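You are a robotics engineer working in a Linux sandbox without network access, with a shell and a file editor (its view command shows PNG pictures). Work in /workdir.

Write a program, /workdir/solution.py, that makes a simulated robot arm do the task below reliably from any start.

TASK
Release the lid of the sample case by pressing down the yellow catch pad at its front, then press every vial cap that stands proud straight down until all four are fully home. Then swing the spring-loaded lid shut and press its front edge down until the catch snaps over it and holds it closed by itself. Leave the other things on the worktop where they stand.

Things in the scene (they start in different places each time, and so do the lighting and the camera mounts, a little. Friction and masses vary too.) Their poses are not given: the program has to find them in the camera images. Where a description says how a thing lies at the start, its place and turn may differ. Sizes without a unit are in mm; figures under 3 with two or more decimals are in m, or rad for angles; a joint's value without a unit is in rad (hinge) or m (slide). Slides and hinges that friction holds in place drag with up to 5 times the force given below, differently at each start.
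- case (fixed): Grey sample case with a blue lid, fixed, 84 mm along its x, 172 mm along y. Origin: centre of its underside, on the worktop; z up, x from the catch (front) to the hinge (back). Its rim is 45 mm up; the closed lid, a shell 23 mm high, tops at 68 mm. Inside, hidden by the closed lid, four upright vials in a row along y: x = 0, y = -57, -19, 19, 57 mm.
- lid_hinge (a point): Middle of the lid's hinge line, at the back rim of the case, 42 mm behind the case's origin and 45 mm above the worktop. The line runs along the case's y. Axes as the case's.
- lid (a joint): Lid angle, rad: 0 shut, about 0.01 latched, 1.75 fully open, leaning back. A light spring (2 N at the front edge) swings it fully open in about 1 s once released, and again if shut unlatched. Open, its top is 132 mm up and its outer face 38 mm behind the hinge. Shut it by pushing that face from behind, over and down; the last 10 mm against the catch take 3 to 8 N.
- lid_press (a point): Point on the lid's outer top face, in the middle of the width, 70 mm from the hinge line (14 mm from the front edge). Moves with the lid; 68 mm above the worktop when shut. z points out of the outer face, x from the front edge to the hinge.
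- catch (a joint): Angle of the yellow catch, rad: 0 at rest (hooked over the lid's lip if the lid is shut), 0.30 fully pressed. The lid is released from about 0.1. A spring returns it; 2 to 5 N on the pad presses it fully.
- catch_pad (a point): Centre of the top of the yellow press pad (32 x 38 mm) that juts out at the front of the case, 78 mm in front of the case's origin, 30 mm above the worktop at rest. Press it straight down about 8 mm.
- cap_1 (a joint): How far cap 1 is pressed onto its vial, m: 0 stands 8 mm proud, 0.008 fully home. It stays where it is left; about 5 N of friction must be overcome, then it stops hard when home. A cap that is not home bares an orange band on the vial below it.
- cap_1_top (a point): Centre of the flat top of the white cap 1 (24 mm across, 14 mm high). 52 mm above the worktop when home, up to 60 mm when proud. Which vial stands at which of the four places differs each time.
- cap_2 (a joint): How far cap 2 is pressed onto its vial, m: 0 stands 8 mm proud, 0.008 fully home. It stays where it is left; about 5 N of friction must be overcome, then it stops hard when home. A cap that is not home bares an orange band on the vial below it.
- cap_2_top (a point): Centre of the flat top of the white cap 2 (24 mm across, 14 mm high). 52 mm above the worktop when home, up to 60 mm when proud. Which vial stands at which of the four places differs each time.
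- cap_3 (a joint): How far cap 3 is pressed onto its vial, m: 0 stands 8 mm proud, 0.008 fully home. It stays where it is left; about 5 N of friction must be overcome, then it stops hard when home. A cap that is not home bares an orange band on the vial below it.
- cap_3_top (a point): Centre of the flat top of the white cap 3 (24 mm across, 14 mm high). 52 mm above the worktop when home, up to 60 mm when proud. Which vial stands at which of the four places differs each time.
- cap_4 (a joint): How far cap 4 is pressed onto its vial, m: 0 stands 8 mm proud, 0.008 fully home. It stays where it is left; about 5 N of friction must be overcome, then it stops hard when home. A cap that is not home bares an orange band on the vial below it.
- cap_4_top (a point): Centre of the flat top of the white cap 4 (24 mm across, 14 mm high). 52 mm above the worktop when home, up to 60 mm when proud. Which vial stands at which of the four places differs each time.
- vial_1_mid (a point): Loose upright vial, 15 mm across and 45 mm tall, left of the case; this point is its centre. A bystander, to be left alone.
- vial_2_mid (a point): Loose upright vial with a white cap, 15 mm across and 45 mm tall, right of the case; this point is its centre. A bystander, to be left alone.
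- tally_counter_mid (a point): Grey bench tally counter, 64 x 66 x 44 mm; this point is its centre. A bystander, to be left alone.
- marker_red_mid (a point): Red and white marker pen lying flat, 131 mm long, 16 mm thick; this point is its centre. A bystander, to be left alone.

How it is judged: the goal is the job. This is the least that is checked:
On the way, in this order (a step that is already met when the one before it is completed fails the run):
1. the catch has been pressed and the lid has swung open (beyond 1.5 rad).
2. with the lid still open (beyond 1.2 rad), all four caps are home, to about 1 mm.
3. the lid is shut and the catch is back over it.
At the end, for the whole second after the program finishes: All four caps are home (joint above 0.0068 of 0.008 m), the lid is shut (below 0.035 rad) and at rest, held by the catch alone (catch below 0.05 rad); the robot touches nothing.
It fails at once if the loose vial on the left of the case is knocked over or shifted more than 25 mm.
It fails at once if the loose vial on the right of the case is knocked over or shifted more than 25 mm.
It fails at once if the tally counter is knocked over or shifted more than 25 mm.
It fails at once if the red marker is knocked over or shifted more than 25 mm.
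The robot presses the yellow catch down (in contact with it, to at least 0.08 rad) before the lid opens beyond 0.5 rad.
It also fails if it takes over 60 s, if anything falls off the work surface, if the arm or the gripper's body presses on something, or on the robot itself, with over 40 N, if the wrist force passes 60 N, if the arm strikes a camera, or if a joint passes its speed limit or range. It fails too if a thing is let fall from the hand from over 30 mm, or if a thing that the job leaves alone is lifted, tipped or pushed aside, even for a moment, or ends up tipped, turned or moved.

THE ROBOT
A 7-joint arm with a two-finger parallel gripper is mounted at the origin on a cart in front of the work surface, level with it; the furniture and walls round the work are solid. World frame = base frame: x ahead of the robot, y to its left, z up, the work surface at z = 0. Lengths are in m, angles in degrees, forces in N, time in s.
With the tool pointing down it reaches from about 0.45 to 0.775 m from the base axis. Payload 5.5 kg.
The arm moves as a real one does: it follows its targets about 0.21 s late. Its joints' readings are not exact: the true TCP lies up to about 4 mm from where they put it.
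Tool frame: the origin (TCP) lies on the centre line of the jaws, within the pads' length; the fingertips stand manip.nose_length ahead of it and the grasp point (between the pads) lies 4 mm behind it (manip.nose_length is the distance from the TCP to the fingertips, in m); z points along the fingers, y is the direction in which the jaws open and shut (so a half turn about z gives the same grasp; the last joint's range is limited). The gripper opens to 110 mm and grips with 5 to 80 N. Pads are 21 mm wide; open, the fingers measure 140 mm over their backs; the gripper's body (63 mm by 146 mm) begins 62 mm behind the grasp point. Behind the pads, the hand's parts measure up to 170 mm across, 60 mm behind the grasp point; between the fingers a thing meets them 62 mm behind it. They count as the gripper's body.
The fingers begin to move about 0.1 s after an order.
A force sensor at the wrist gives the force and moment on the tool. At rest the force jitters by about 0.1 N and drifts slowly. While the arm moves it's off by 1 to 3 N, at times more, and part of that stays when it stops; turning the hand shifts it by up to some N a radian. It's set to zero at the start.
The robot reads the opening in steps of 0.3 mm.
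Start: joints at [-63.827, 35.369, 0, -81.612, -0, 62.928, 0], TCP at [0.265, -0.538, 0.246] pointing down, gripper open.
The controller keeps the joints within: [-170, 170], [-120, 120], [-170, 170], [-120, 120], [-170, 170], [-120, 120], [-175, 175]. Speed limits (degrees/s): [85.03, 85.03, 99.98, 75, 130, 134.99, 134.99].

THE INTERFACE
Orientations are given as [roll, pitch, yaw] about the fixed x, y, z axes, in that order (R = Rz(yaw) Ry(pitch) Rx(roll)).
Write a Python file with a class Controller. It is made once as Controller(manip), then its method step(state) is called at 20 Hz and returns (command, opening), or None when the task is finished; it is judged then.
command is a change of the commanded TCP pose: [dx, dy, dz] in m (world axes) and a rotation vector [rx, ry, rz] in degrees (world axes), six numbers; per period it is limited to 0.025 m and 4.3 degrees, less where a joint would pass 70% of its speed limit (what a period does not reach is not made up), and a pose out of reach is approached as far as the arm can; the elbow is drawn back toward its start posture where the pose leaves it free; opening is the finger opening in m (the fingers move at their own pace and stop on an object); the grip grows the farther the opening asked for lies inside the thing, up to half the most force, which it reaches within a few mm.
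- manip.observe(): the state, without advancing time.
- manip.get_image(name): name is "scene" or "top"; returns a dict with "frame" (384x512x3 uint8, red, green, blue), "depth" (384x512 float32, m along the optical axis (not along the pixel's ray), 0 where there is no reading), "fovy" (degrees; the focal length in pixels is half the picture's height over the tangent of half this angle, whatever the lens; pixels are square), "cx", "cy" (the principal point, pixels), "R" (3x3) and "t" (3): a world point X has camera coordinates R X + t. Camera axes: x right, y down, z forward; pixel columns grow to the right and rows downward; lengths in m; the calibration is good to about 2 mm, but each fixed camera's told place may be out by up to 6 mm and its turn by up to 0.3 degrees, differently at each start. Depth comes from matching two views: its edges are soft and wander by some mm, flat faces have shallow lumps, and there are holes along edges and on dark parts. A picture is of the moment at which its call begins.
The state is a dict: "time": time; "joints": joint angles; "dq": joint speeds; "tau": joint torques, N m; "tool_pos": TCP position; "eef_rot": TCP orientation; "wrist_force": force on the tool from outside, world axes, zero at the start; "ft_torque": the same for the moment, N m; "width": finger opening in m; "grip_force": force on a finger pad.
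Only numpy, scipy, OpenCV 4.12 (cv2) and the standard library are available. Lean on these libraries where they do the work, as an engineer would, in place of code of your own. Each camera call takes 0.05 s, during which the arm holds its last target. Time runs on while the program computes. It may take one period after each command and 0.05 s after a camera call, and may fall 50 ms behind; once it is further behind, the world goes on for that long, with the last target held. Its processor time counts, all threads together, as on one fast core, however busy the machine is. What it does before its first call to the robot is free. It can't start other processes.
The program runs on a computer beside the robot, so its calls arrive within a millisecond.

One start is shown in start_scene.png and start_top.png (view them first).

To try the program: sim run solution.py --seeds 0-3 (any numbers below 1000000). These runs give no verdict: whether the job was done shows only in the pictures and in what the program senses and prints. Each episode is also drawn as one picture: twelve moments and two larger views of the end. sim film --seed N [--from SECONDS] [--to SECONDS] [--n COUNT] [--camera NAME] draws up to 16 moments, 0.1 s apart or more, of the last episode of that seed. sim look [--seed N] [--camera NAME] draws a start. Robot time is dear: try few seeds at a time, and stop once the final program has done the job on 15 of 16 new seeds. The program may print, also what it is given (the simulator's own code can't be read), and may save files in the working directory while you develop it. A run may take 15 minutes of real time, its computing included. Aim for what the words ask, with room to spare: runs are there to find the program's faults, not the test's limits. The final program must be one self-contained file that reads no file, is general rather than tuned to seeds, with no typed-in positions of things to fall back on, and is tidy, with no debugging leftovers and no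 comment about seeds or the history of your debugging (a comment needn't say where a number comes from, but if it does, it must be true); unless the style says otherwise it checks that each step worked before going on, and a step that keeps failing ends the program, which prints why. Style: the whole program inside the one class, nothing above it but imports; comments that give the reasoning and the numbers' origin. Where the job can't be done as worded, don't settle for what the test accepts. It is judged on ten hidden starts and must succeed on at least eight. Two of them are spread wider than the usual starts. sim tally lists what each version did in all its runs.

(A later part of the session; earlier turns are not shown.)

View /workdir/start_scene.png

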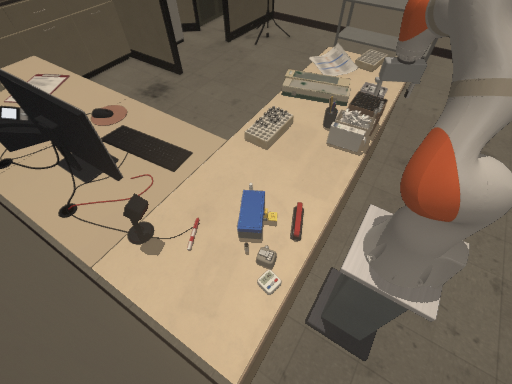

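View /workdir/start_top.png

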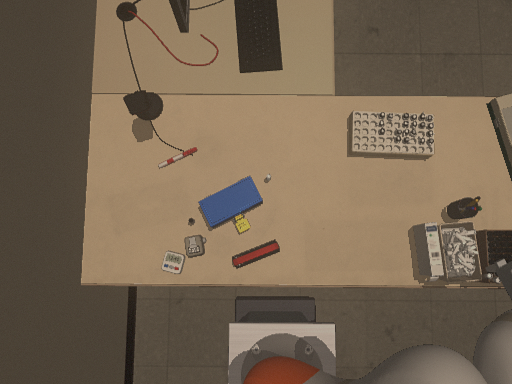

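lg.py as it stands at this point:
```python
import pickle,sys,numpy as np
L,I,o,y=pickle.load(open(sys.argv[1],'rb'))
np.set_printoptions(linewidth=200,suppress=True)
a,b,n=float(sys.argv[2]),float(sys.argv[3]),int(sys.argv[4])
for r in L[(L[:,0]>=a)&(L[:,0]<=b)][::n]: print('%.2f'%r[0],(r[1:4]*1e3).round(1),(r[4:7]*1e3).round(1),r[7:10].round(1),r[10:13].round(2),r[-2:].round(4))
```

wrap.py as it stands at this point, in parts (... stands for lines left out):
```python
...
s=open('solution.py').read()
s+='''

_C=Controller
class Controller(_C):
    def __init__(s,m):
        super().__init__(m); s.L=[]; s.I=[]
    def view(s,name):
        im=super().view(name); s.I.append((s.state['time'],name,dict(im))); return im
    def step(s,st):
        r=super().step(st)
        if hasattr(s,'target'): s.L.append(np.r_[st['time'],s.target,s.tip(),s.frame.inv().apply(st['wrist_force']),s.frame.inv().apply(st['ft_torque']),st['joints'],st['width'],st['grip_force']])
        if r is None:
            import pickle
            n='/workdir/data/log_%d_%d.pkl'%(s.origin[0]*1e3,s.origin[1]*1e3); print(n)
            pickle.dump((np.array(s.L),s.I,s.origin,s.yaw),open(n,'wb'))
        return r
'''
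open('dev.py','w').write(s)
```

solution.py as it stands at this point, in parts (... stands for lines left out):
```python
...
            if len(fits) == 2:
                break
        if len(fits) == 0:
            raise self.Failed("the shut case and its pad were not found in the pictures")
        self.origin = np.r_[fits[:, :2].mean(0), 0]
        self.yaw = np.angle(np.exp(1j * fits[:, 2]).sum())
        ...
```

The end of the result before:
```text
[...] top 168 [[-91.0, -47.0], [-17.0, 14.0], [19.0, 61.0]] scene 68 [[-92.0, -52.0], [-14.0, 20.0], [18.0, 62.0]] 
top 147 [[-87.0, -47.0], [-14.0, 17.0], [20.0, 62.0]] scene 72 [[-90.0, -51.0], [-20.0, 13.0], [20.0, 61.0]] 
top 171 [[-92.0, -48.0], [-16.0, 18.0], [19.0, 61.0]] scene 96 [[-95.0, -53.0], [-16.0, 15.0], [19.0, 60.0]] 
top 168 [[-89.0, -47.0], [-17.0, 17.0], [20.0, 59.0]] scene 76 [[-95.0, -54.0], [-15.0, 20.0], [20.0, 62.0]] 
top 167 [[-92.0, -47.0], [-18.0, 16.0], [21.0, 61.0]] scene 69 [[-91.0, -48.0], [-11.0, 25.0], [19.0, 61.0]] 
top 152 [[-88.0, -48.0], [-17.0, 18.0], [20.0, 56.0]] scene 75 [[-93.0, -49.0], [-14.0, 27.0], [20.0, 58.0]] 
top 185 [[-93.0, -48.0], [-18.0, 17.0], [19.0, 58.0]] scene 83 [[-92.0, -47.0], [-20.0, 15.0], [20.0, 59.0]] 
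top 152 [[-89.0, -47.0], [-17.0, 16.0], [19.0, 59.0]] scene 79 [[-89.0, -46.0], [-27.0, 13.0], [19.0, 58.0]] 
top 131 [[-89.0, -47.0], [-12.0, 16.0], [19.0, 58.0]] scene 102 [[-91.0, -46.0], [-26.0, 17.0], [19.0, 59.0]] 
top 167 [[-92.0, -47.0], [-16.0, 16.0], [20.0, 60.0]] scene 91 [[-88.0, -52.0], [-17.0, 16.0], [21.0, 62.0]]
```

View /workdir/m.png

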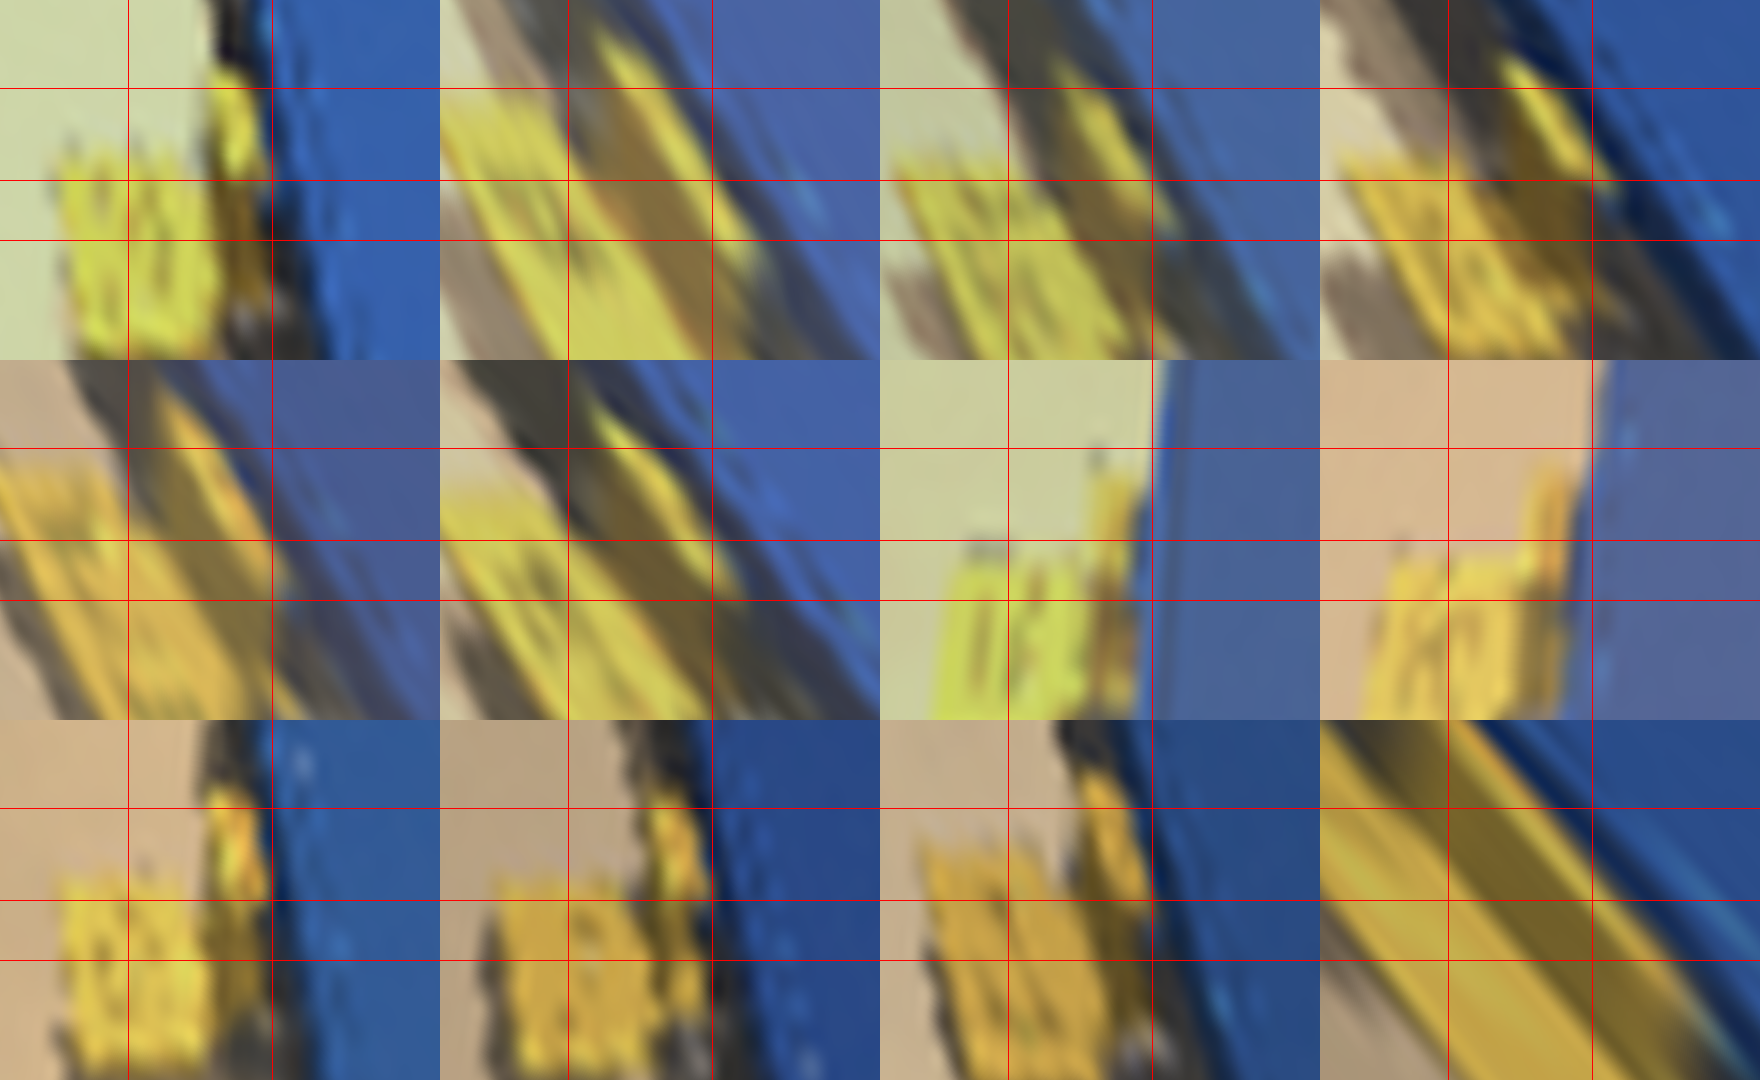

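```bash
cd /workdir; cat > solution.py <<'E'
import cv2
import numpy as np
from scipy.optimize import least_squares
from scipy.spatial.transform import Rotation


class Controller:
    """Opens the sample case, presses its four caps home and latches the lid again.

    The shut fingers serve as one flat-ended pushing tool. The cameras give the case's
    place and turn, touch gives the heights. Each motion is a generator that yields one
    command per period. Fingertip positions are in the case's frame; units are m, rad, N, s.
    """

    DT = 0.05
    CAMERAS = ("top", "scene")
    TRIES = 3

    # Sizes from the task description.
    HALF_X, HALF_Y = 0.042, 0.086
    RIM_Z, LID_Z = 0.045, 0.068
    PAD_X, PAD_Z, PAD_TRAVEL = -0.078, 0.030, 0.008
    CAP_YS = (-0.057, -0.019, 0.019, 0.057)
    HOME_Z, CAP_TRAVEL = 0.052, 0.008
    LID_OPEN = 1.75
    HALF_FINGER = 0.0105

    HEIGHT_DOUBT = 0.005  # the true TCP is up to about 4 mm from the reported one
    OVER_LID_Z = 0.160    # passes over the open lid, whose top is 132 mm up

    # Against a hard stop the force grows by some 40 N per mm (measured) and the arm reacts
    # late, so stops are met at a crawl: a press then overshoots by about 10 N.
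    CRAWL = 0.0025
    PAD_FORCE = 14.0   # well over the catch's 2 to 5 N plus the fingertip's friction
    CAP_FORCE = 30.0   # over the caps' friction, which may be 5 x 5 N
    LID_FORCE = 15.0   # twice the 8 N that the catch may take
    MAX_FORCE = 45.0   # leaves room below the wrist's 60 N limit

    class Failed(Exception):
        """A step cannot be completed; the message says why."""

    def __init__(self, manip):
        self.manip = manip
        self.state = manip.observe()
        self.pos, self.rot = self.tool_pose()  # commanded TCP pose
        self.target = None                     # commanded fingertip position
        self.origin = self.frame = None        # pose of the case
        self.script = self.run()

    def step(self, state):
        self.state = state
        command = next(self.script, None)
        return None if command is None else (command, 0.0)

    # ------------------------------------------------------------------ the job

    def run(self):
        try:
            self.locate_case()
            z_error = yield from self.open_lid()
            z_error = yield from self.seat_caps(z_error)
            yield from self.shut_lid(z_error)
            print("Done: four caps home, lid latched.")
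        except self.Failed as why:
            print("Stopped:", why)
            if self.target is not None:
                yield from self.rise(guarded=False)
                yield from self.wait(0.5)

    def open_lid(self):
        """Presses the pad. Returns how much too high the arm reads its height there."""
        # The finger's rear edge goes on the pad's centre: further in, the lever is short
        # and the hook swings out against the finger before the pad is fully down.
        x = self.PAD_X - self.HALF_FINGER
        for shift in (0.0, -0.005, 0.005):
            yield from self.swing_to([x + shift, 0, 0.20])
            yield from self.move([x + shift, 0, self.PAD_Z + 0.02], 0.15)
            yield from self.move([x + shift, 0, self.PAD_Z + self.HEIGHT_DOUBT + 0.001], 0.04)
            yield from self.settle()
            floor = self.PAD_Z - self.PAD_TRAVEL - self.HEIGHT_DOUBT
            touch, _ = yield from self.press(self.PAD_FORCE, floor, speed=1.4 * self.CRAWL)
            yield from self.move([x + shift, 0, 0.085])
            yield from self.wait(0.4)
            lid = self.lid_state()
            if lid != "open":
                lid = yield from self.inspect_lid()
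            if lid == "open":
                return None if touch is None else touch - self.PAD_Z
        raise self.Failed("the lid did not swing open when the pad was pressed")

    def seat_caps(self, z_error):
        """Presses each cap to its stop. Returns the arm's height error, felt at the stops.

        A cap barely proud cannot be told from a seated one in the pictures, so all four
        are pressed; one that is home already just stops the finger at once.
        """
        if self.target[2] > self.OVER_LID_Z:
            yield from self.swing_to([self.PAD_X, 0, self.OVER_LID_Z])
            yield from self.move([self.PAD_X, 0, 0.085])
        # No cap's stop can lie above this height; it is narrowed as stops are felt.
        ceiling = self.HOME_Z + (self.HEIGHT_DOUBT if z_error is None else z_error + 0.0025)
        stops = {}
        todo = self.CAP_YS
        for force in (self.CAP_FORCE, self.CAP_FORCE + 8):
            for y in todo:
                stops[y] = yield from self.press_cap(y, force, ceiling)
                ceiling = min(ceiling, stops[y] + 0.0007)
            # Seated caps stand level, so one that stopped higher than the rest is not home.
            todo = [y for y in self.CAP_YS if stops[y] > ceiling]
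            if not todo:
                return np.median(list(stops.values())) - self.HOME_Z
        raise self.Failed(f"the caps at y = {todo} m stop short of home")

    def press_cap(self, y, force, ceiling):
        """Presses one cap straight down. Returns the height at which it stopped."""
        hover = ceiling + self.CAP_TRAVEL + 0.005
        yield from self.move([0, y, max(hover, self.target[2])], 0.10)
        yield from self.settle()
        zero = self.state["wrist_force"][2]
        # Above the ceiling only the cap's friction resists, so that part need not crawl.
        yield from self.move([0, y, ceiling + 0.001], 0.015)
        yield from self.wait(0.2)
        _, stop = yield from self.press(force, self.HOME_Z - self.HEIGHT_DOUBT - 0.001, zero=zero)
        yield from self.move([0, y, hover], 0.05)
        if stop is None:
            raise self.Failed(f"no cap was felt at y = {y} m")
        yield from self.wait(0.15)
        return stop

    def shut_lid(self, z_error):
        """Sweeps the lid over from behind, latches it and looks whether it stays shut."""
        shut_z = self.LID_Z + z_error
        start = self.on_lid(self.LID_OPEN, z_error)
        behind = start[0] + 0.022  # clears the overhanging top of the lid by some 15 mm
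        for _ in range(self.TRIES):
            if self.target[2] > self.OVER_LID_Z:
                yield from self.swing_to([behind, 0, self.OVER_LID_Z])
            else:
                yield from self.move([0, 0, self.OVER_LID_Z])
                yield from self.move([behind, 0, self.OVER_LID_Z])
            yield from self.move([behind, 0, start[2]], 0.10)
            yield from self.settle()
            zero = self.state["wrist_force"][2]
            yield from self.move(start, 0.06)
            # The lip meets the catch at about 0.13 rad; the sweep ends just before that.
            for s in self.ramp(2.5):
                self.guard()
                yield self.aim(self.on_lid(self.LID_OPEN + s * (0.165 - self.LID_OPEN), z_error))
            yield from self.wait(0.3)
            # The lip can stick on top of the catch, taking some 30 N, before it slips past.
            # Pushing forward as well as down keeps the fingertip's friction from adding to it.
            _, stuck = yield from self.press(self.MAX_FORCE, shut_z + 0.006, zero=zero, forward=1.0)
            if stuck is None:
                yield from self.press(self.LID_FORCE, shut_z - 0.003, zero=zero, forward=0.2,
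                                      stop_below=shut_z + 0.001)
            yield from self.wait(0.3)  # lets the catch spring back over the lip
            lid = yield from self.inspect_lid()
            if lid == "shut":
                return
            if lid != "open":
                raise self.Failed("the lid is seen neither shut nor fully open")
        raise self.Failed("the catch does not hold the lid")

    def on_lid(self, angle, z_error):
        """Fingertip position with the finger's front edge on the lid's outer face."""
        # Start well below the upright lid's top so as not to slip over it, and end at its
        # front edge, where the lever against the catch is longest.
        along = np.interp(angle, [0.165, 1.2], [2 * self.HALF_X, 0.062])
        shell = self.LID_Z - self.RIM_Z
        c, s = np.cos(angle), np.sin(angle)
        return np.array([self.HALF_X - along * c + shell * s + self.HALF_FINGER, 0,
                         self.RIM_Z + along * s + shell * c + z_error])

    def inspect_lid(self):
        """Takes the hand out of both cameras' lines of sight and looks at the lid."""
        yield from self.rise()
        # Toward the side where the arm starts, at about the height at which it starts.
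        aside = Rotation.from_euler("z", -0.45).apply(self.origin) + [0, 0, 0.24]
        yield from self.swing_to(self.frame.inv().apply(aside - self.origin))
        yield from self.wait(0.3)
        return self.lid_state()

    # ------------------------------------------------------------------ seeing

    def view(self, name):
        """A picture, with its camera matrix and the masks of lid blue and catch yellow."""
        im = dict(self.manip.get_image(name))
        f = im["depth"].shape[0] / 2 / np.tan(np.radians(im["fovy"]) / 2)
        im["K"] = np.array([[f, 0, im["cx"]], [0, f, im["cy"]], [0, 0, 1]])
        # Ratios of the channels hold up under changing light and in shadow.
        r, g, b = cv2.split(im["frame"].astype(np.float32))
        im["blue"] = (b > 1.35 * r + 4) & (b > 1.1 * g)
        im["yellow"] = (r > 1.8 * b + 10) & (g > 1.6 * b + 10)
        return im

    @staticmethod
    def points(im, mask):
        """World points of the masked pixels that have a depth reading."""
        v, u = np.nonzero(mask & (im["depth"] > 0))
        rays = np.c_[u, v, np.ones(len(u))] @ np.linalg.inv(im["K"]).T
        return (rays * im["depth"][v, u, None] - im["t"]) @ im["R"]

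    def locate_case(self):
        """Averages both cameras' fits, since their mounting errors are independent."""
        fits = {}
        for name in self.CAMERAS * self.TRIES:
            if name not in fits and (fit := self.fit_case(self.view(name))) is not None:
                fits[name] = fit
        if not fits:
            raise self.Failed("the shut case and its pad were not found in the pictures")
        poses = np.array(list(fits.values()))
        if np.ptp(poses[:, :2], axis=0).max() > 0.03:
            raise self.Failed("the cameras disagree on where the case is")
        self.origin = np.r_[poses[:, :2].mean(axis=0), 0]
        self.frame = Rotation.from_euler("z", poses[:, 2]).mean()

    def fit_case(self, im):
        """The case's (x, y, yaw) from one picture, or None."""
        found = self.find_lid(im)
        if found is None:
            return None
        mask, centre, yaw = found
        self.level_camera(im, centre)

        # The lid is symmetric; the yellow catch tells its front from its back.
        yellow = self.points(im, im["yellow"]) - np.r_[centre, 0]
        yellow = yellow[(np.hypot(yellow[:, 0], yellow[:, 1]) < 0.11) & (yellow[:, 2] > 0.018)]
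        if len(yellow) < 15:
            return None
        if np.median(yellow @ [np.cos(yaw), np.sin(yaw), 0]) > 0:
            yaw += np.pi

        # Depth edges wander but colour edges are sharp, so the lid's box is fitted to its
        # blue outline. The fourth parameter takes up the blur of that outline, in pixels.
        contours, _ = cv2.findContours(mask.astype(np.uint8), cv2.RETR_EXTERNAL,
                                       cv2.CHAIN_APPROX_NONE)
        outline = max(contours, key=len)[:, 0].astype(float)
        box = [[x, y, z] for x in (-self.HALF_X, self.HALF_X)
               for y in (-self.HALF_Y, self.HALF_Y) for z in (self.RIM_Z, self.LID_Z)]

        def misfit(p):
            corners = Rotation.from_euler("z", p[2]).apply(box) + [p[0], p[1], 0]
            px = (corners @ im["R"].T + im["t"]) @ im["K"].T
            hull = cv2.convexHull((px[:, :2] / px[:, 2:]).astype(np.float32))
            return np.array([cv2.pointPolygonTest(hull, tuple(q), True) for q in outline]) - p[3]

        def slope(p):
            # scipy's own steps would vanish in OpenCV's single precision.
            steps = np.diag([2e-4, 2e-4, 2e-3, 0.1])
            return np.transpose([(misfit(p + e) - misfit(p - e)) / (2 * e.sum()) for e in steps])

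        fit = least_squares(misfit, [*centre, yaw, 0.5], slope, loss="soft_l1", f_scale=0.5,
                            max_nfev=20)
        return fit.x[:3] if np.median(abs(fit.fun)) < 1 else None

    def find_lid(self, im):
        """Mask, rough centre and rough yaw of the blue patch with the lid's height and size."""
        _, labels, stats, _ = cv2.connectedComponentsWithStats(im["blue"].astype(np.uint8))
        for i in 1 + np.argsort(-stats[1:, cv2.CC_STAT_AREA])[:5]:
            pts = self.points(im, labels == i)
            pts = pts[abs(pts[:, 2] - self.LID_Z) < 0.018, :2]
            if len(pts) < 200:
                continue
            variances, axes = np.linalg.eigh(np.cov(pts.T))
            # An evenly filled rectangle has variances of a third of its half sides squared.
            if np.allclose(np.sqrt(3 * variances), [self.HALF_X, self.HALF_Y], rtol=0.3):
                return labels == i, pts.mean(axis=0), np.arctan2(axes[1, 0], axes[0, 0])
        return None

    def level_camera(self, im, centre):
        """Corrects the camera's tilt and height so that the worktop it sees lies at z = 0."""
        grid = np.zeros(im["depth"].shape, bool)
        grid[::3, ::3] = True
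        pts = self.points(im, grid) - np.r_[centre, 0]
        pts = pts[(abs(pts[:, 2]) < 0.02) & (np.hypot(pts[:, 0], pts[:, 1]) < 0.4)]
        terms = np.c_[pts[:, :2], np.ones(len(pts))]
        keep = np.ones(len(pts), bool)
        for tolerance in (0.006, 0.004, 0.004):  # drops the low things lying on the worktop
            plane = np.linalg.lstsq(terms[keep], pts[keep, 2], rcond=None)[0]
            keep = abs(terms @ plane - pts[:, 2]) < tolerance
        turn = Rotation.from_rotvec([-plane[1], plane[0], 0]).as_matrix()
        eye = -im["R"].T @ im["t"]
        eye[2] = -(turn @ (np.r_[centre, plane[2]] - eye))[2]
        im["R"] = im["R"] @ turn.T
        im["t"] = -im["R"] @ eye

    def lid_state(self):
        """"open", "shut" or "unsure", by where the blue points lie around the case."""
        pts = np.vstack([self.points(im, im["blue"]) for im in map(self.view, self.CAMERAS)])
        x, y, z = self.frame.inv().apply(pts - self.origin).T
        near = (abs(y) < self.HALF_Y + 0.01) & (x > -0.06) & (x < 0.10) & (z < 0.15)
        upright = np.sum(near & (z > 0.095) & (x > 0.035))
        ajar = np.sum(near & (z > 0.090) & (x < 0.025))
        flat = np.sum(near & (abs(z - self.LID_Z) < 0.015) & (x < 0.02))
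        # A lid in clear view gives hundreds of points; stray depth readings give a few.
        if upright > 40 and ajar + flat < 0.2 * upright:
            return "open"
        if flat > 150 and ajar + upright < 0.1 * flat:
            return "shut"
        return "unsure"

    # ------------------------------------------------------------------ moving

    def tool_pose(self):
        return (np.array(self.state["tool_pos"], float),
                Rotation.from_euler("xyz", self.state["eef_rot"], degrees=True))

    def tip_offset(self, rot):
        """From the TCP to the fingertip's middle, taken down to the level of its lowest edge."""
        sag = self.HALF_FINGER * np.abs(rot.as_matrix()[2, :2]).sum()
        return rot.apply([0, 0, self.manip.nose_length]) - [0, 0, sag]

    def tip(self):
        pos, rot = self.tool_pose()
        return self.frame.inv().apply(pos + self.tip_offset(rot) - self.origin)

    def pose_for(self, tip):
        """TCP pose for a fingertip position.

        The hand points down with its long side along the case's y, so that its body clears
        the open lid. At the ends of the arm's reach it leans just enough to keep the wrist,
        0.28 m up the tool, where the elbow is neither folded to its limit nor straight.
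        """
        p = self.origin + self.frame.apply(tip)
        radius = np.hypot(p[0], p[1])
        lean = np.arcsin(np.clip((radius - np.clip(radius, 0.425, 0.765)) / 0.28, -0.25, 0.35))
        rot = (Rotation.from_rotvec(lean * np.array([p[1], -p[0], 0]) / radius)
               * self.frame * Rotation.from_euler("y", np.pi))
        return p - self.tip_offset(rot), rot

    def order(self, pos, rot):
        command = np.r_[pos - self.pos, (rot * self.rot.inv()).as_rotvec(degrees=True)]
        self.pos, self.rot = pos, rot
        return command

    def aim(self, tip):
        self.target = np.array(tip, float)
        return self.order(*self.pose_for(self.target))

    def ramp(self, seconds):
        """Shares of a way, one per period, starting and ending at rest."""
        n = int(np.ceil(seconds / self.DT))
        return (1 - np.cos(np.linspace(0, np.pi, n + 1)[1:])) / 2

    def wait(self, seconds):
        for _ in range(round(seconds / self.DT)):
            yield np.zeros(6)

    def guard(self):
        if np.linalg.norm(self.state["wrist_force"]) > self.MAX_FORCE:
            raise self.Failed("the hand met something unexpected")

    def move(self, tip, speed=0.12, guarded=True):
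        """A straight move of the fingertip at the given mean speed."""
        start, way = self.target, np.asarray(tip) - self.target
        for s in self.ramp(max(0.3, np.linalg.norm(way) / speed)):
            if guarded:
                self.guard()
            yield self.aim(start + s * way)

    def rise(self, guarded=True):
        yield from self.move([*self.target[:2], max(self.target[2], self.OVER_LID_Z)],
                             guarded=guarded)

    def swing_to(self, tip):
        """A long move, made round the base so that the arm stays within its reach."""
        pos, rot = self.pose_for(tip)
        start, end = (np.array([np.hypot(p[0], p[1]), np.arctan2(p[1], p[0]), p[2]])
                      for p in (self.pos, pos))
        first = self.rot
        turn = (rot * first.inv()).as_rotvec()
        # These rates keep the joints under about half their speed limits.
        for s in self.ramp(max(1.2, abs(end[1] - start[1]) / 0.5, np.linalg.norm(turn) / 0.7)):
            self.guard()
            radius, bearing, z = start + s * (end - start)
            yield self.order(np.array([radius * np.cos(bearing), radius * np.sin(bearing), z]),
                             Rotation.from_rotvec(s * turn) * first)
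        self.target = np.array(tip, float)

    def settle(self):
        """Waits for the arm to arrive, making up for any command that was cut short."""
        for _ in range(self.TRIES):
            for _ in range(20):
                yield np.zeros(6)
                if np.linalg.norm(self.tip() - self.target) < 0.0005:
                    return
            goal = self.target
            self.pos, self.rot = self.tool_pose()
            self.target = self.tip()
            yield from self.move(goal, 0.05)
        raise self.Failed("the arm cannot reach the place it was sent to")

    def press(self, force, floor, speed=CRAWL, zero=None, forward=0.0, stop_below=np.inf):
        """Crawls down until the force is reached or the fingertip is at the floor height.

        Above stop_below only MAX_FORCE ends the press. Returns the heights of the first
        touch and of the stop, each None if it did not occur.
        """
        if zero is None:
            zero = self.state["wrist_force"][2]
        touch = None
        # The target may lead the fingertip by a few mm; more would mean that the arm is stuck.
        while self.tip()[2] > floor and self.target[2] > floor - 0.003:
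            z = self.tip()[2]
            load = self.state["wrist_force"][2] - zero
            limit = force if z < stop_below else self.MAX_FORCE
            if touch is None and load > 1.5:
                touch = z
            if load > limit:
                # Drop the target's lead at once, or the lagging arm would go on pressing.
                yield self.aim([*self.target[:2], z])
                yield from self.wait(0.15)
                return touch, z
            slowing = np.clip((limit + 4 - load) / 14, 0.3, 1)
            yield self.aim(self.target - np.array([forward, 0, 1]) * speed * slowing * self.DT)
        return touch, None
E
cat > wrap.py <<'E'
import sys
s=open('solution.py').read()
for a in sys.argv[1:]:
    o,n=a.split('=>'); assert o in s,o; s=s.replace(o,n)
s=s.replace("        # A lid in clear view","        print('lid',self.state['time'],upright,ajar,flat)\n        # A lid in clear view")
s+='''

_C=Controller
class Controller(_C):
    def __init__(s,m):
        super().__init__(m); s.L=[]
    def press(s,*a,**k):
        n=len(s.L); t=s.state['time']
        r=yield from super().press(*a,**k)
        L=np.array(s.L[n:]); F=np.linalg.norm(L[:,7:10],axis=1); i=F.argmax()
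        print('press t %.1f-%.1f'%(t,s.state['time']),[None if v is None else round(v*1e3,2) for v in r],'peak',L[i,7:10].round(1),'at',(L[i,4:7]*1e3).round(1),'F0 %.1f'%L[0,9],'contact xy',(np.array([-(L[i,11]+.197*L[i,7]),L[i,10]-.197*L[i,8]])/L[i,9]*1e3).round(),'q4 %.0f'%L[i,16])
        return r
    def step(s,st):
        r=super().step(st)
        if s.target is not None: s.L.append(np.r_[st['time'],s.target,s.tip(),s.frame.inv().apply(st['wrist_force']),s.frame.inv().apply(st['ft_torque']),st['joints'],st['width'],st['grip_force']])
        if r is None:
            import pickle
            n='/workdir/data/log_%d_%d.pkl'%(s.origin[0]*1e3,s.origin[1]*1e3); print(n,'yaw %.0f'%s.frame.as_rotvec(degrees=True)[2])
            pickle.dump((np.array(s.L),0,s.origin,0),open(n,'wb'))
        return r
'''
open('dev.py','w').write(s)
E
python3 wrap.py; sim run dev.py --seeds 0-3
```

```text
seed 0: ran (43.55 s)
  peaks (forces smoothed over 0.04 s; joint_speed as a share of its limit): {'wrist_N': 36.42, 'joint_speed': 0.43}
  printed:
    press t 4.5-8.9 [np.float64(29.03), np.float64(22.21)] peak [-3.3 -2.2 19.8] at [-88.4   0.   22.1] F0 -0.2 contact xy [12. -1.] q4 -112
    lid 9.9 519 0 0
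    press t 13.8-15.9 [np.float64(50.97), np.float64(50.63)] peak [-7.8 -3.  33.8] at [  0.1 -57.   50.6] F0 0.2 contact xy [-6.  3.] q4 -103
    press t 18.4-19.7 [np.float64(52.94), np.float64(50.59)] peak [-8.1 -3.8 34. ] at [  0.1 -19.   50.5] F0 12.0 contact xy [-5.  2.] q4 -100
    press t 22.1-23.4 [np.float64(52.92), np.float64(50.52)] peak [-8.5 -4.8 36.3] at [ 0.1 19.  50.5] F0 12.1 contact xy [-5.  1.] q4 -97
    press t 25.8-27.1 [np.float64(52.87), np.float64(50.48)] peak [-8.6 -5.7 35.5] at [ 0.1 57.  50.5] F0 12.2 contact xy [-5.  2.] q4 -94
    press t 33.7-37.0 [np.float64(76.61), None] peak [ 7.1 -3.  15.7] at [-30.4   0.1  75.8] F0 0.9 contact xy [-4. -1.] q4 -104
    press t 37.0-39.5 [np.float64(72.55), np.float64(66.65)] peak [-4.7 -2.1 20.7] at [-35.8   0.   66.6] F0 2.7 contact xy [-5. -0.] q4 -105
    lid 42.15 0 0 1925
    Done: four caps home, lid latched.
    /workdir/data/log_530_50.pkl yaw -19
seed 1: ran (43.3 s)
  peaks (forces smoothed over 0.04 s; joint_speed as a share of its limit): {'wrist_N': 37.01, 'joint_speed': 0.43}
  printed:
    press t 3.9-8.8 [np.float64(29.04), np.float64(20.62)] peak [-2.3  1.9 22.6] at [-88.2  -0.1  20.5] F0 -0.1 contact xy [ 8. -4.] q4 -113
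    lid 9.75 558 0 0
    press t 13.6-15.8 [np.float64(54.94), np.float64(50.51)] peak [-8.8  3.7 34.6] at [  0.1 -57.   50.5] F0 10.0 contact xy [-7.  3.] q4 -95
    press t 18.4-19.7 [np.float64(50.86), np.float64(50.55)] peak [-8.7  3.2 35.5] at [  0.1 -19.   50.5] F0 -0.0 contact xy [-7.  1.] q4 -97
    press t 22.0-23.3 [np.float64(52.87), np.float64(50.54)] peak [-9.5  2.1 37.1] at [ 0.  18.9 50.5] F0 11.6 contact xy [-6. -0.] q4 -99
    press t 25.6-26.9 [np.float64(52.87), np.float64(50.59)] peak [-8.5  1.6 34.5] at [ 0.1 57.  50.6] F0 12.1 contact xy [-7.  0.] q4 -101
    press t 33.5-36.8 [np.float64(77.14), None] peak [ 8.   2.  14.6] at [-29.8  -0.1  76.3] F0 0.9 contact xy [-12.  -1.] q4 -104
    press t 36.8-39.3 [np.float64(72.42), np.float64(66.65)] peak [-4.3  1.6 20.4] at [-35.9  -0.   66.6] F0 2.6 contact xy [-7.  4.] q4 -105
    lid 41.9 0 0 1711
    Done: four caps home, lid latched.
    /workdir/data/log_535_-24.pkl yaw 13
seed 2: ran (42.9 s)
  peaks (forces smoothed over 0.04 s; joint_speed as a share of its limit): {'wrist_N': 38.67, 'joint_speed': 0.4}
  printed:
    press t 3.6-8.6 [np.float64(28.87), np.float64(20.4)] peak [-1.5  1.6 23.7] at [-88.2  -0.1  20.3] F0 0.0 contact xy [ 3. -3.] q4 -117
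    lid 9.55 500 0 0
    press t 13.4-15.5 [np.float64(54.69), np.float64(50.6)] peak [-8.2  3.7 34.4] at [  0.  -57.   50.6] F0 7.2 contact xy [-4.  2.] q4 -102
    press t 18.0-19.2 [np.float64(50.96), np.float64(50.64)] peak [-8.1  3.1 35.7] at [  0.  -19.   50.6] F0 0.0 contact xy [-4.  2.] q4 -105
    press t 21.6-22.9 [np.float64(52.83), np.float64(50.64)] peak [-8.6  1.6 37.1] at [ 0.  18.9 50.6] F0 9.0 contact xy [-5.  3.] q4 -107
    press t 25.2-26.4 [np.float64(52.88), np.float64(50.65)] peak [-8.9  1.4 38.9] at [ 0.  57.  50.6] F0 11.8 contact xy [-5.  2.] q4 -108
    press t 33.0-36.3 [np.float64(77.32), None] peak [ 6.9  2.4 16.2] at [-29.7  -0.1  76.4] F0 0.8 contact xy [-5.  2.] q4 -111
    press t 36.3-38.9 [np.float64(72.61), np.float64(66.71)] peak [-4.6  1.7 22.4] at [-35.8  -0.   66.7] F0 2.2 contact xy [-2.  4.] q4 -112
    lid 41.5 0 0 1548
    Done: four caps home, lid latched.
    /workdir/data/log_488_-80.pkl yaw 8
seed 3: ran (43.75 s)
  peaks (forces smoothed over 0.04 s; joint_speed as a share of its limit): {'wrist_N': 35.45, 'joint_speed': 0.44}
  printed:
    press t 4.5-9.2 [np.float64(29.03), np.float64(21.62)] peak [-3.4 -0.6 20.6] at [-88.3  -0.   21.5] F0 -0.1 contact xy [12. -3.] q4 -114
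    lid 10.1 601 0 0
    press t 13.9-16.1 [np.float64(54.9), np.float64(50.56)] peak [-8.8  0.  34.3] at [  0.1 -57.   50.5] F0 8.9 contact xy [-7.  1.] q4 -99
    press t 18.7-20.0 [np.float64(52.84), np.float64(50.56)] peak [-9.1 -0.7 35.1] at [  0.1 -19.   50.5] F0 11.6 contact xy [-6.  1.] q4 -99
    press t 22.4-23.6 [np.float64(50.8), np.float64(50.56)] peak [-8.6 -1.2 34.4] at [ 0.1 19.  50.5] F0 -0.0 contact xy [-8. -1.] q4 -98
    press t 26.0-27.3 [np.float64(52.89), np.float64(50.55)] peak [-8.7 -1.9 33.6] at [ 0.1 57.  50.5] F0 11.7 contact xy [-7. -2.] q4 -97
    press t 33.9-37.2 [np.float64(76.87), None] peak [ 6.9 -0.8 17.6] at [-30.1   0.   76. ] F0 0.7 contact xy [-7. -0.] q4 -104
    press t 37.2-39.8 [np.float64(72.44), np.float64(66.66)] peak [-4.7 -0.3 20.7] at [-35.9   0.   66.6] F0 2.1 contact xy [-7.  1.] q4 -105
    lid 42.35 0 0 1904
    Done: four caps home, lid latched.
    /workdir/data/log_523_102.pkl yaw 5
seed 0 drawn, picture: /workdir/pics/film_27_0.png
seed 1 drawn, picture: /workdir/pics/film_27_1.png
seed 2 drawn, picture: /workdir/pics/film_27_2.png
seed 3 drawn, picture: /workdir/pics/film_27_3.png
4 run
```

View /workdir/pics/film_27_2.png

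```bash
cd /workdir; python3 lg.py data/log_488_-80.pkl 16 20 2; echo;python3 lg.py data/log_488_-80.pkl 29.5 40 3
```

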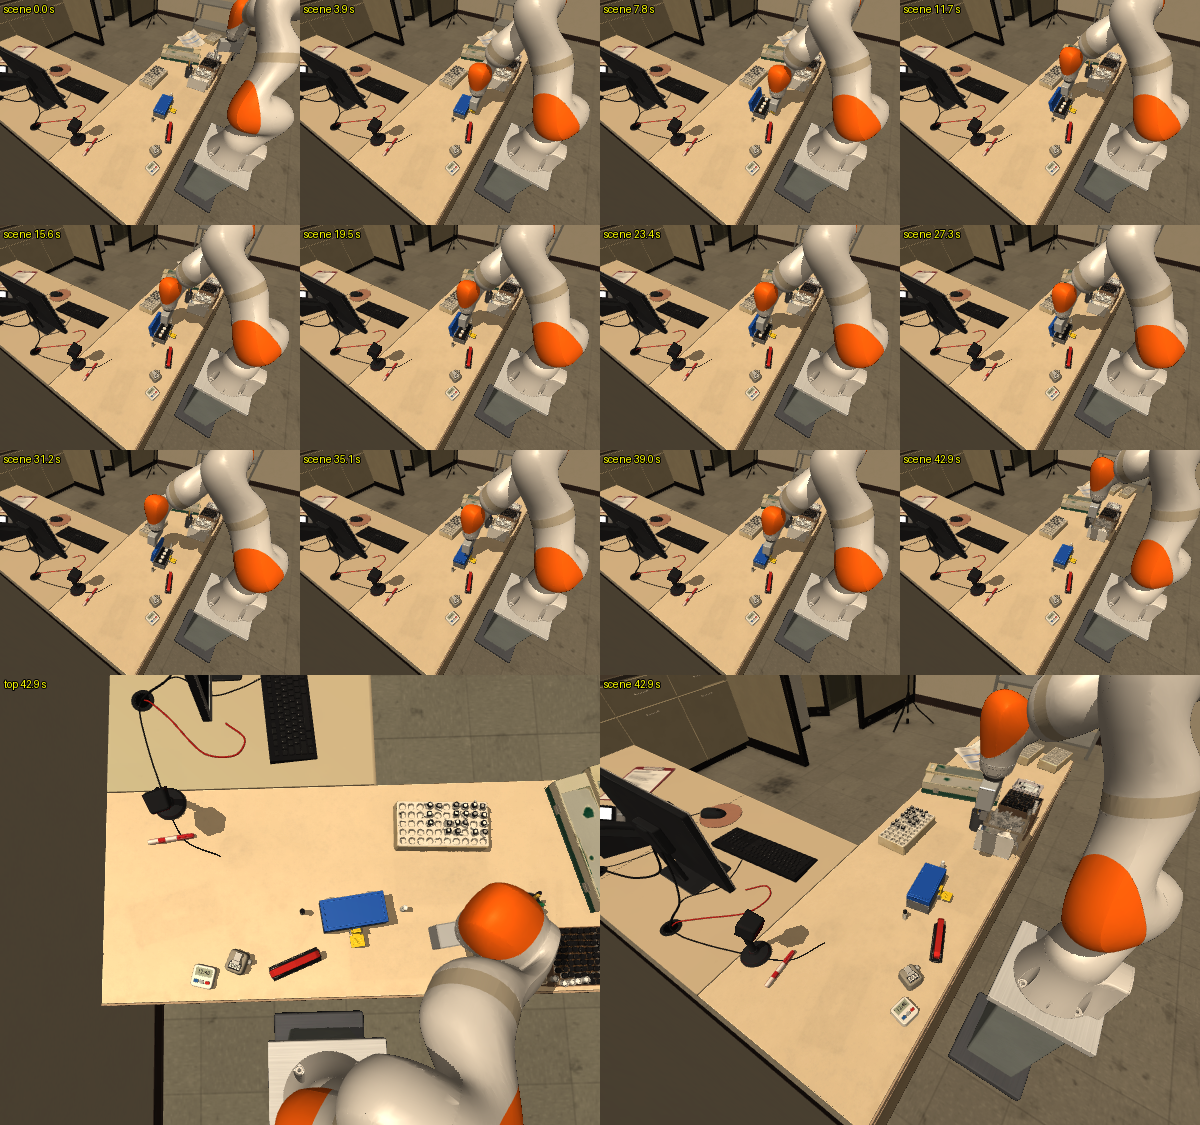

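```text
16.00 [  0.  -55.6  66.4] [  0.1 -57.   63.5] [-0.1 -0.1  0.4] [-0.    0.01 -0.  ] [0.0003 0.    ]
16.10 [  0.  -45.3  66.4] [  0.  -56.9  65.2] [-0.1 -0.1  0.2] [-0.03  0.01  0.  ] [0.0003 0.    ]
16.20 [  0.  -30.7  66.4] [  0.  -54.9  65.9] [-0.1 -1.4 -0. ] [-0.08  0.02 -0.  ] [0.0003 0.    ]
16.30 [  0.  -20.4  66.4] [  0.  -47.9  66.2] [ 0.4 -0.8  0.4] [-0.07  0.01 -0.  ] [0.0003 0.    ]
16.40 [  0.  -19.   66.4] [  0.1 -37.2  66.3] [ 0.4 -0.  -0.1] [ 0.01  0.01 -0.  ] [0.0003 0.    ]
16.50 [  0.  -19.   66.4] [  0.2 -27.9  66.3] [ 0.2  0.8 -0.1] [0.07 0.01 0.  ] [0.0003 0.    ]
16.60 [  0.  -19.   66.4] [  0.2 -22.8  66.4] [0.  0.5 0.2] [ 0.03 -0.   -0.  ] [0.0003 0.    ]
16.70 [  0.  -19.   66.4] [  0.  -20.5  66.4] [-0.1  0.4  0.1] [0.02 0.01 0.  ] [0.0003 0.    ]
16.80 [  0.  -19.   66.4] [  0.  -19.6  66.4] [-0.1 -0.  -0. ] [ 0.    0.01 -0.  ] [0.0003 0.    ]
16.90 [  0. -19.  66.] [ -0.  -19.2  66.4] [-0.1 -0.1  0.2] [ 0.    0.01 -0.  ] [0.0003 0.    ]
17.00 [  0.  -19.   64.9] [ -0.  -19.1  66.3] [ 0.  -0.2  0. ] [-0.    0.01  0.  ] [0.0003 0.    ]
17.10 [  0.  -19.   63.2] [  0. -19.  66.] [0.1 0.1 0.1] [-0.01  0.01  0.01] [0.0003 0.    ]
17.20 [  0.  -19.   61.1] [  0.  -19.   65.2] [-0.1 -0.  -0. ] [-0.    0.01  0.  ] [0.0003 0.    ]
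17.30 [  0.  -19.   58.8] [  0.  -19.   63.8] [-0.1  0.1  0.2] [-0.01  0.01  0.01] [0.0003 0.    ]
17.40 [  0.  -19.   56.5] [  0. -19.  62.] [-0.1  0.2  0.1] [-0.    0.01  0.  ] [0.0003 0.    ]
17.50 [  0.  -19.   54.6] [ -0. -19.  60.] [ 0.2 -0.1 -0.2] [-0.    0.01  0.  ] [0.0003 0.    ]
17.60 [  0.  -19.   53.1] [ -0.  -19.   57.8] [ 0.3 -0.   0.3] [0.   0.01 0.  ] [0.0003 0.    ]
17.70 [  0.  -19.   52.4] [ -0.  -19.   55.8] [ 0.1 -0.  -0.2] [-0.    0.01 -0.  ] [0.0003 0.    ]
17.80 [  0.  -19.   52.3] [ -0.  -19.   54.2] [-0.  -0.1  0. ] [-0.01  0.01  0.  ] [0.0003 0.    ]
17.90 [  0.  -19.   52.3] [ -0.  -19.   53.2] [-0.2  0.1  0. ] [-0.    0.01  0.  ] [0.0003 0.    ]
18.00 [  0.  -19.   52.2] [ -0.  -19.   52.7] [0.  0.1 0. ] [-0.  0. -0.] [0.0003 0.    ]
18.10 [  0.  -19.   51.9] [ -0.  -19.   52.4] [0.  0.2 0.1] [-0.    0.01  0.  ] [0.0003 0.    ]
18.20 [  0.  -19.   51.7] [ -0.  -19.   52.3] [-0.   0.1  0.3] [0.   0.01 0.  ] [0.0003 0.    ]
18.30 [  0.  -19.   51.4] [ -0. -19.  52.] [0.  0.2 0.3] [-0.    0.01  0.  ] [0.0003 0.    ]
18.40 [  0.  -19.   51.2] [ -0.  -19.   51.8] [0.1 0.2 0.2] [-0.    0.01  0.  ] [0.0003 0.    ]
18.50 [  0.  -19.   50.9] [ -0.  -19.   51.6] [0.  0.4 0.1] [-0.  0. -0.] [0.0003 0.    ]
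18.60 [  0.  -19.   50.7] [ -0.  -19.   51.3] [0.1 0.2 0.1] [-0.    0.01 -0.  ] [0.0003 0.    ]
18.70 [  0.  -19.   50.4] [ -0.  -19.   51.1] [-0.  -0.   0.3] [ 0.    0.01 -0.  ] [0.0003 0.    ]
18.80 [  0.  -19.   50.2] [  0.  -19.   50.9] [-2.4  1.1 12.1] [0.26 0.56 0.01] [0.0003 5.937 ]
18.90 [  0.  -19.   49.9] [  0.  -19.   50.8] [-3.7  1.6 17.1] [0.37 0.82 0.01] [0.0003 8.4908]
19.00 [  0.  -19.   49.7] [  0.  -19.   50.7] [-6.   2.4 26.6] [0.55 1.3  0.01] [ 0.0003 13.2684]
19.10 [  0.  -19.   50.6] [  0.  -19.   50.6] [-8.1  3.1 35.7] [0.7  1.75 0.  ] [ 0.0003 17.7614]
19.20 [  0.  -19.   50.6] [  0.  -19.   50.6] [-6.5  2.5 25. ] [0.57 1.39 0.  ] [ 0.0003 12.4175]
19.30 [  0.  -19.   54.1] [ -0.  -19.   50.7] [-3.8  1.6 14.5] [0.36 0.84 0.  ] [0.0003 7.2254]
19.40 [  0.  -19.   60.9] [ -0. -19.  51.] [ 0.   0.2 -0.6] [-0.01  0.01  0.  ] [0.0003 0.    ]
19.50 [  0.  -19.   64.3] [ -0.1 -19.   53.5] [ 0.2  0.  -0.7] [-0.01  0.01 -0.  ] [0.0003 0.    ]
19.60 [  0.  -19.   64.3] [ -0.  -19.   57.9] [-0.1 -0.1  0.2] [-0.    0.01 -0.01] [0.0003 0.    ]
19.70 [  0.  -17.6  64.3] [  0.1 -19.   61.4] [-0.1 -0.   0.3] [-0.    0.01  0.  ] [0.0003 0.    ]
19.80 [ 0.  -7.3 64.3] [  0.  -18.9  63.1] [ 0.  -0.3  0.3] [-0.03  0.01  0.  ] [0.0003 0.    ]
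19.90 [ 0.   7.3 64.3] [  0.  -16.9  63.8] [-0.4 -1.  -0.1] [-0.09  0.01 -0.  ] [0.0003 0.    ]
20.00 [ 0.  17.6 64.3] [ 0.  -9.9 64.1] [-0.3 -1.5  0.1] [-0.06  0.01  0.  ] [0.0003 0.    ]

29.50 [108.2   0.  100.5] [108.1   0.  108.6] [ 0.5  0.2 -0.8] [0.   0.01 0.  ] [0.0003 0.    ]
29.65 [108.2   0.  100.5] [108.1   0.  102.7] [-0.  -0.1  0.1] [-0.    0.01  0.  ] [0.0003 0.    ]
29.80 [108.2   0.  100.5] [108.2   0.  101.1] [-0.2  0.1 -0. ] [-0.    0.01 -0.  ] [0.0003 0.    ]
29.95 [101.4   0.  100.5] [108.1  -0.  100.7] [-0.   0.1  0.2] [-0.01 -0.    0.01] [0.0003 0.    ]
30.10 [ 89.4   0.  100.5] [105.2   0.  100.6] [ 0.7 -0.1 -0.2] [-0.01 -0.04  0.  ] [0.0003 0.    ]
30.25 [ 86.1   0.  100.6] [ 96.8  -0.  100.5] [-0.3  0.4  0.1] [0.   0.02 0.  ] [0.0003 0.    ]
30.40 [ 84.8   0.  101.4] [ 89.6  -0.  100.6] [-0.3  0.  -0.1] [-0.    0.04 -0.  ] [0.0003 0.    ]
30.55 [ 81.8   0.  102.9] [ 86.7  -0.  101.1] [1.9 0.2 1.9] [-0.   -0.3  -0.02] [0.0003 0.9197]
30.70 [ 77.2   0.  105. ] [ 84.   -0.  102.1] [1.3 0.  1.3] [-0.01 -0.25 -0.01] [0.0003 0.7752]
30.85 [ 71.1   0.  107.1] [ 80.3  -0.  103.6] [ 0.8 -0.  -0.9] [-0.01 -0.14 -0.  ] [0.0003 0.3753]
31.00 [ 63.5   0.  108.9] [ 75.2   0.  105.6] [ 1.   0.1 -0.7] [ 0.   -0.16 -0.01] [0.0003 0.4127]
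31.15 [ 54.7   0.  109.7] [ 68.7  -0.  107.6] [1.8 0.6 0.1] [ 0.07 -0.31 -0.02] [0.0003 0.7782]
31.30 [ 44.4   0.  111.2] [ 61.   0. 109.] [2.2 0.5 2.5] [ 0.18 -0.35 -0.03] [0.0003 1.1363]
31.45 [ 32.7   0.  111.8] [ 51.7  -0.  110.2] [ 1.9  0.1 -0.7] [ 0.02 -0.31 -0.02] [0.0003 0.5976]
31.60 [ 20.6   0.  110.4] [ 41.   -0.1 111.2] [ 1.7 -0.2 -0.5] [-0.   -0.32 -0.01] [0.0003 0.59  ]
31.75 [  9.   0. 107.] [ 29.4  -0.1 111. ] [ 1.9 -0.6 -0.2] [-0.   -0.31 -0.01] [0.0003 0.5631]
31.90 [ -1.4   0.  102.1] [ 17.6  -0.1 109. ] [1.3 0.2 0.4] [-0.   -0.29 -0.  ] [0.0003 0.5611]
32.05 [-10.2   0.   96.4] [  6.5  -0.1 105.3] [1.3 0.2 0.4] [ 0.   -0.26 -0.  ] [0.0003 0.5303]
32.20 [-17.1   0.   90.6] [ -3.3  -0.1 100.3] [1.  0.5 0.3] [-0.01 -0.24  0.  ] [0.0003 0.496 ]
32.35 [-22.1   0.   85.6] [-11.6  -0.1  94.7] [1.2 0.5 0.9] [-0.   -0.22 -0.01] [0.0003 0.4631]
32.50 [-25.1   0.   82. ] [-17.9  -0.1  89.3] [0.6 0.  0.5] [-0.   -0.2  -0.01] [0.0003 0.4326]
32.65 [-26.5   0.   80.2] [-22.4  -0.   84.9] [ 0.5 -0.   0.2] [ 0.   -0.18 -0.01] [0.0003 0.4031]
32.80 [-26.6   0.   80.1] [-25.   -0.   81.9] [0.7 0.  0.6] [-0.01 -0.16 -0.  ] [0.0003 0.3744]
32.95 [-26.6   0.   80.1] [-26.1  -0.   80.7] [0.7 0.1 0.6] [ 0.   -0.15 -0.  ] [0.0003 0.3559]
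33.10 [-26.8   0.   79.9] [-26.4  -0.   80.3] [0.6 0.2 0.7] [ 0.01 -0.16 -0.01] [0.0003 0.3515]
33.25 [-27.2   0.   79.5] [-26.6  -0.   80.1] [ 0.8 -0.1  0.6] [ 0.01 -0.16  0.  ] [0.0003 0.3541]
33.40 [-27.6   0.   79.1] [-26.9  -0.   79.8] [0.7 0.1 0.8] [-0.   -0.16 -0.  ] [0.0003 0.3549]
33.55 [-28.    0.   78.7] [-27.2  -0.   79.4] [0.8 0.2 0.8] [ 0.   -0.16 -0.01] [0.0003 0.3549]
33.70 [-28.3   0.   78.4] [-27.6  -0.   79. ] [0.8 0.2 0.8] [-0.01 -0.17 -0.  ] [0.0003 0.3557]
33.85 [-28.7   0.   78. ] [-28.   -0.   78.7] [0.7 0.2 0.7] [ 0.   -0.16 -0.01] [0.0003 0.3557]
34.00 [-29.1   0.   77.6] [-28.3  -0.   78.3] [ 0.8 -0.   0.8] [-0.   -0.15 -0.  ] [0.0003 0.355 ]
34.15 [-29.5   0.   77.2] [-28.7  -0.   77.9] [0.8 0.1 0.8] [ 0.01 -0.16 -0.  ] [0.0003 0.355 ]
34.30 [-29.8   0.   76.9] [-29.1  -0.   77.6] [1.  0.1 0.7] [-0.01 -0.15 -0.  ] [0.0003 0.3549]
34.45 [-30.2   0.   76.5] [-29.3  -0.   77.2] [2.6 0.6 3.5] [ 0.1  -0.46 -0.01] [0.0003 1.8776]
34.60 [-30.6   0.   76.1] [-29.4  -0.   77. ] [4.  1.3 9. ] [ 0.26 -0.71 -0.03] [0.0003 4.7154]
34.75 [-31.    0.   75.7] [-29.6  -0.1  76.7] [5.8 1.6 9.5] [ 0.32 -1.07 -0.03] [0.0003 5.1132]
34.90 [-31.3   0.   75.4] [-29.7  -0.1  76.4] [ 6.9  2.4 16.2] [ 0.5  -1.27 -0.03] [0.0003 8.4648]
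35.05 [-31.7   0.   75. ] [-30.2  -0.1  75.9] [5.6 0.7 4.5] [ 0.13 -1.08 -0.02] [0.0003 2.4278]
35.20 [-32.1   0.   74.6] [-30.9  -0.1  75.5] [4.  0.3 4. ] [ 0.03 -0.77 -0.01] [0.0003 1.8775]
35.35 [-32.5   0.   74.2] [-31.3  -0.1  75.1] [4.1 0.  3.6] [ 0.01 -0.78 -0.01] [0.0003 1.9433]
35.50 [-32.8   0.   73.9] [-31.7  -0.1  74.7] [3.8 0.2 3.4] [ 0.   -0.71 -0.02] [0.0003 1.7895]
35.65 [-33.2   0.   73.5] [-32.2  -0.1  74.3] [3.2 0.1 3.2] [-0.   -0.61 -0.02] [0.0003 1.5716]
35.80 [-33.6   0.   73.1] [-32.6  -0.1  73.9] [3.1 0.1 3. ] [-0.   -0.58 -0.02] [0.0003 1.4929]
35.95 [-34.    0.   72.7] [-33.   -0.1  73.5] [ 2.9 -0.   2.7] [-0.   -0.54 -0.02] [0.0003 1.373 ]
36.10 [-34.3   0.   72.4] [-33.4  -0.1  73.1] [2.7 0.2 2.4] [-0.   -0.47 -0.01] [0.0003 1.1794]
36.25 [-34.7   0.   72. ] [-33.8  -0.1  72.7] [2.5 0.3 2.3] [-0.01 -0.44 -0.02] [0.0003 1.0996]
36.40 [-34.8   0.   71.6] [-34.2  -0.1  72.4] [2.  0.1 2. ] [ 0.   -0.39 -0.01] [0.0003 0.9868]
36.55 [-34.9   0.   71.2] [-34.4  -0.   72. ] [2.  0.  1.9] [-0.01 -0.38 -0.01] [0.0003 0.9196]
36.70 [-34.9   0.   70.9] [-34.6  -0.   71.6] [ 1.8 -0.1  1.9] [-0.01 -0.34 -0.01] [0.0003 0.8112]
36.85 [-35.    0.   70.5] [-34.7  -0.   71.2] [1.6 0.1 1.6] [-0.02 -0.29 -0.01] [0.0003 0.7552]
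37.00 [-35.1   0.   70.1] [-34.8  -0.   70.8] [1.3 0.1 1.4] [-0.03 -0.22 -0.01] [0.0003 0.6853]
37.15 [-35.2   0.   69.7] [-34.9  -0.   70.4] [ 1.  -0.1  1.1] [-0.04 -0.15 -0.01] [0.0003 0.5982]
37.30 [-35.2   0.   69.4] [-35.   -0.   70.1] [ 0.6 -0.2  1.1] [-0.05 -0.1   0.  ] [0.0003 0.4751]
37.45 [-35.3   0.   69. ] [-35.1  -0.   69.7] [ 0.3 -0.1  0.9] [-0.06 -0.04 -0.  ] [0.0003 0.3833]
37.60 [-35.4   0.   68.6] [-35.2  -0.   69.3] [ 0.2 -0.2  0.7] [-0.07  0.01 -0.  ] [0.0003 0.2785]
37.75 [-35.5   0.   68.2] [-35.3  -0.   68.9] [-0.1 -0.1  0.4] [-0.05  0.04  0.  ] [0.0003 0.1448]
37.90 [-35.5   0.   67.9] [-35.4  -0.   68.5] [0.1 0.1 0.4] [-0.    0.01  0.  ] [0.0003 0.    ]
38.05 [-35.6   0.   67.5] [-35.5   0.   68.1] [0.1 0.1 0.3] [0.01 0.   0.  ] [0.0003 0.1037]
38.20 [-35.7   0.   67.1] [-35.6   0.   67.8] [-0.3  0.2  1.1] [ 0.01  0.09 -0.  ] [0.0003 0.5365]
38.35 [-35.8   0.   66.7] [-35.7  -0.   67.4] [-0.6  0.1  1.3] [0.01 0.14 0.  ] [0.0003 0.5786]
38.50 [-35.8   0.   66.4] [-35.8  -0.   67. ] [-1.   0.1  1.4] [0.   0.2  0.01] [0.0003 0.626 ]
38.65 [-35.9   0.   66.1] [-35.8  -0.   66.8] [-3.   0.9 13.5] [0.25 0.64 0.02] [0.0003 6.7632]
38.80 [-35.9   0.   66.7] [-35.8  -0.   66.7] [-4.6  1.7 22.4] [0.43 0.96 0.03] [ 0.0003 11.1478]
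38.95 [-35.9   0.   66.7] [-35.9   0.   66.8] [-2.7  1.  12.7] [0.29 0.58 0.02] [0.0003 6.3269]
39.10 [-35.9   0.   66.7] [-35.9   0.   66.8] [-1.8  0.9  9.4] [0.23 0.4  0.01] [0.0003 4.6618]
39.25 [-35.9   0.   70.3] [-35.9   0.   66.8] [-1.5  0.8  8.6] [0.21 0.35 0.02] [0.0003 4.2144]
39.40 [-35.9   0.   87.4] [-35.9   0.   68.2] [ 0.5  0.2 -0.4] [-0.   -0.08 -0.  ] [0.0003 0.2034]
39.55 [-35.9   0.  113.4] [-36.    0.   77.5] [ 0.2  0.2 -1.6] [-0.    0.01  0.  ] [0.0003 0.    ]
39.70 [-35.9   0.  139.3] [-35.7  -0.1  96.9] [-0.   0.2 -0.8] [-0.    0.01  0.  ] [0.0003 0.    ]
39.85 [-35.9   0.  156.4] [-35.5  -0.1 121.2] [ 0.1  0.1 -0.1] [-0.01  0.    0.  ] [0.0003 0.    ]
40.00 [-35.9   0.  160. ] [-35.5  -0.1 142.7] [-0.2  0.1  1.1] [-0.01  0.01  0.01] [0.0003 0.    ]
```

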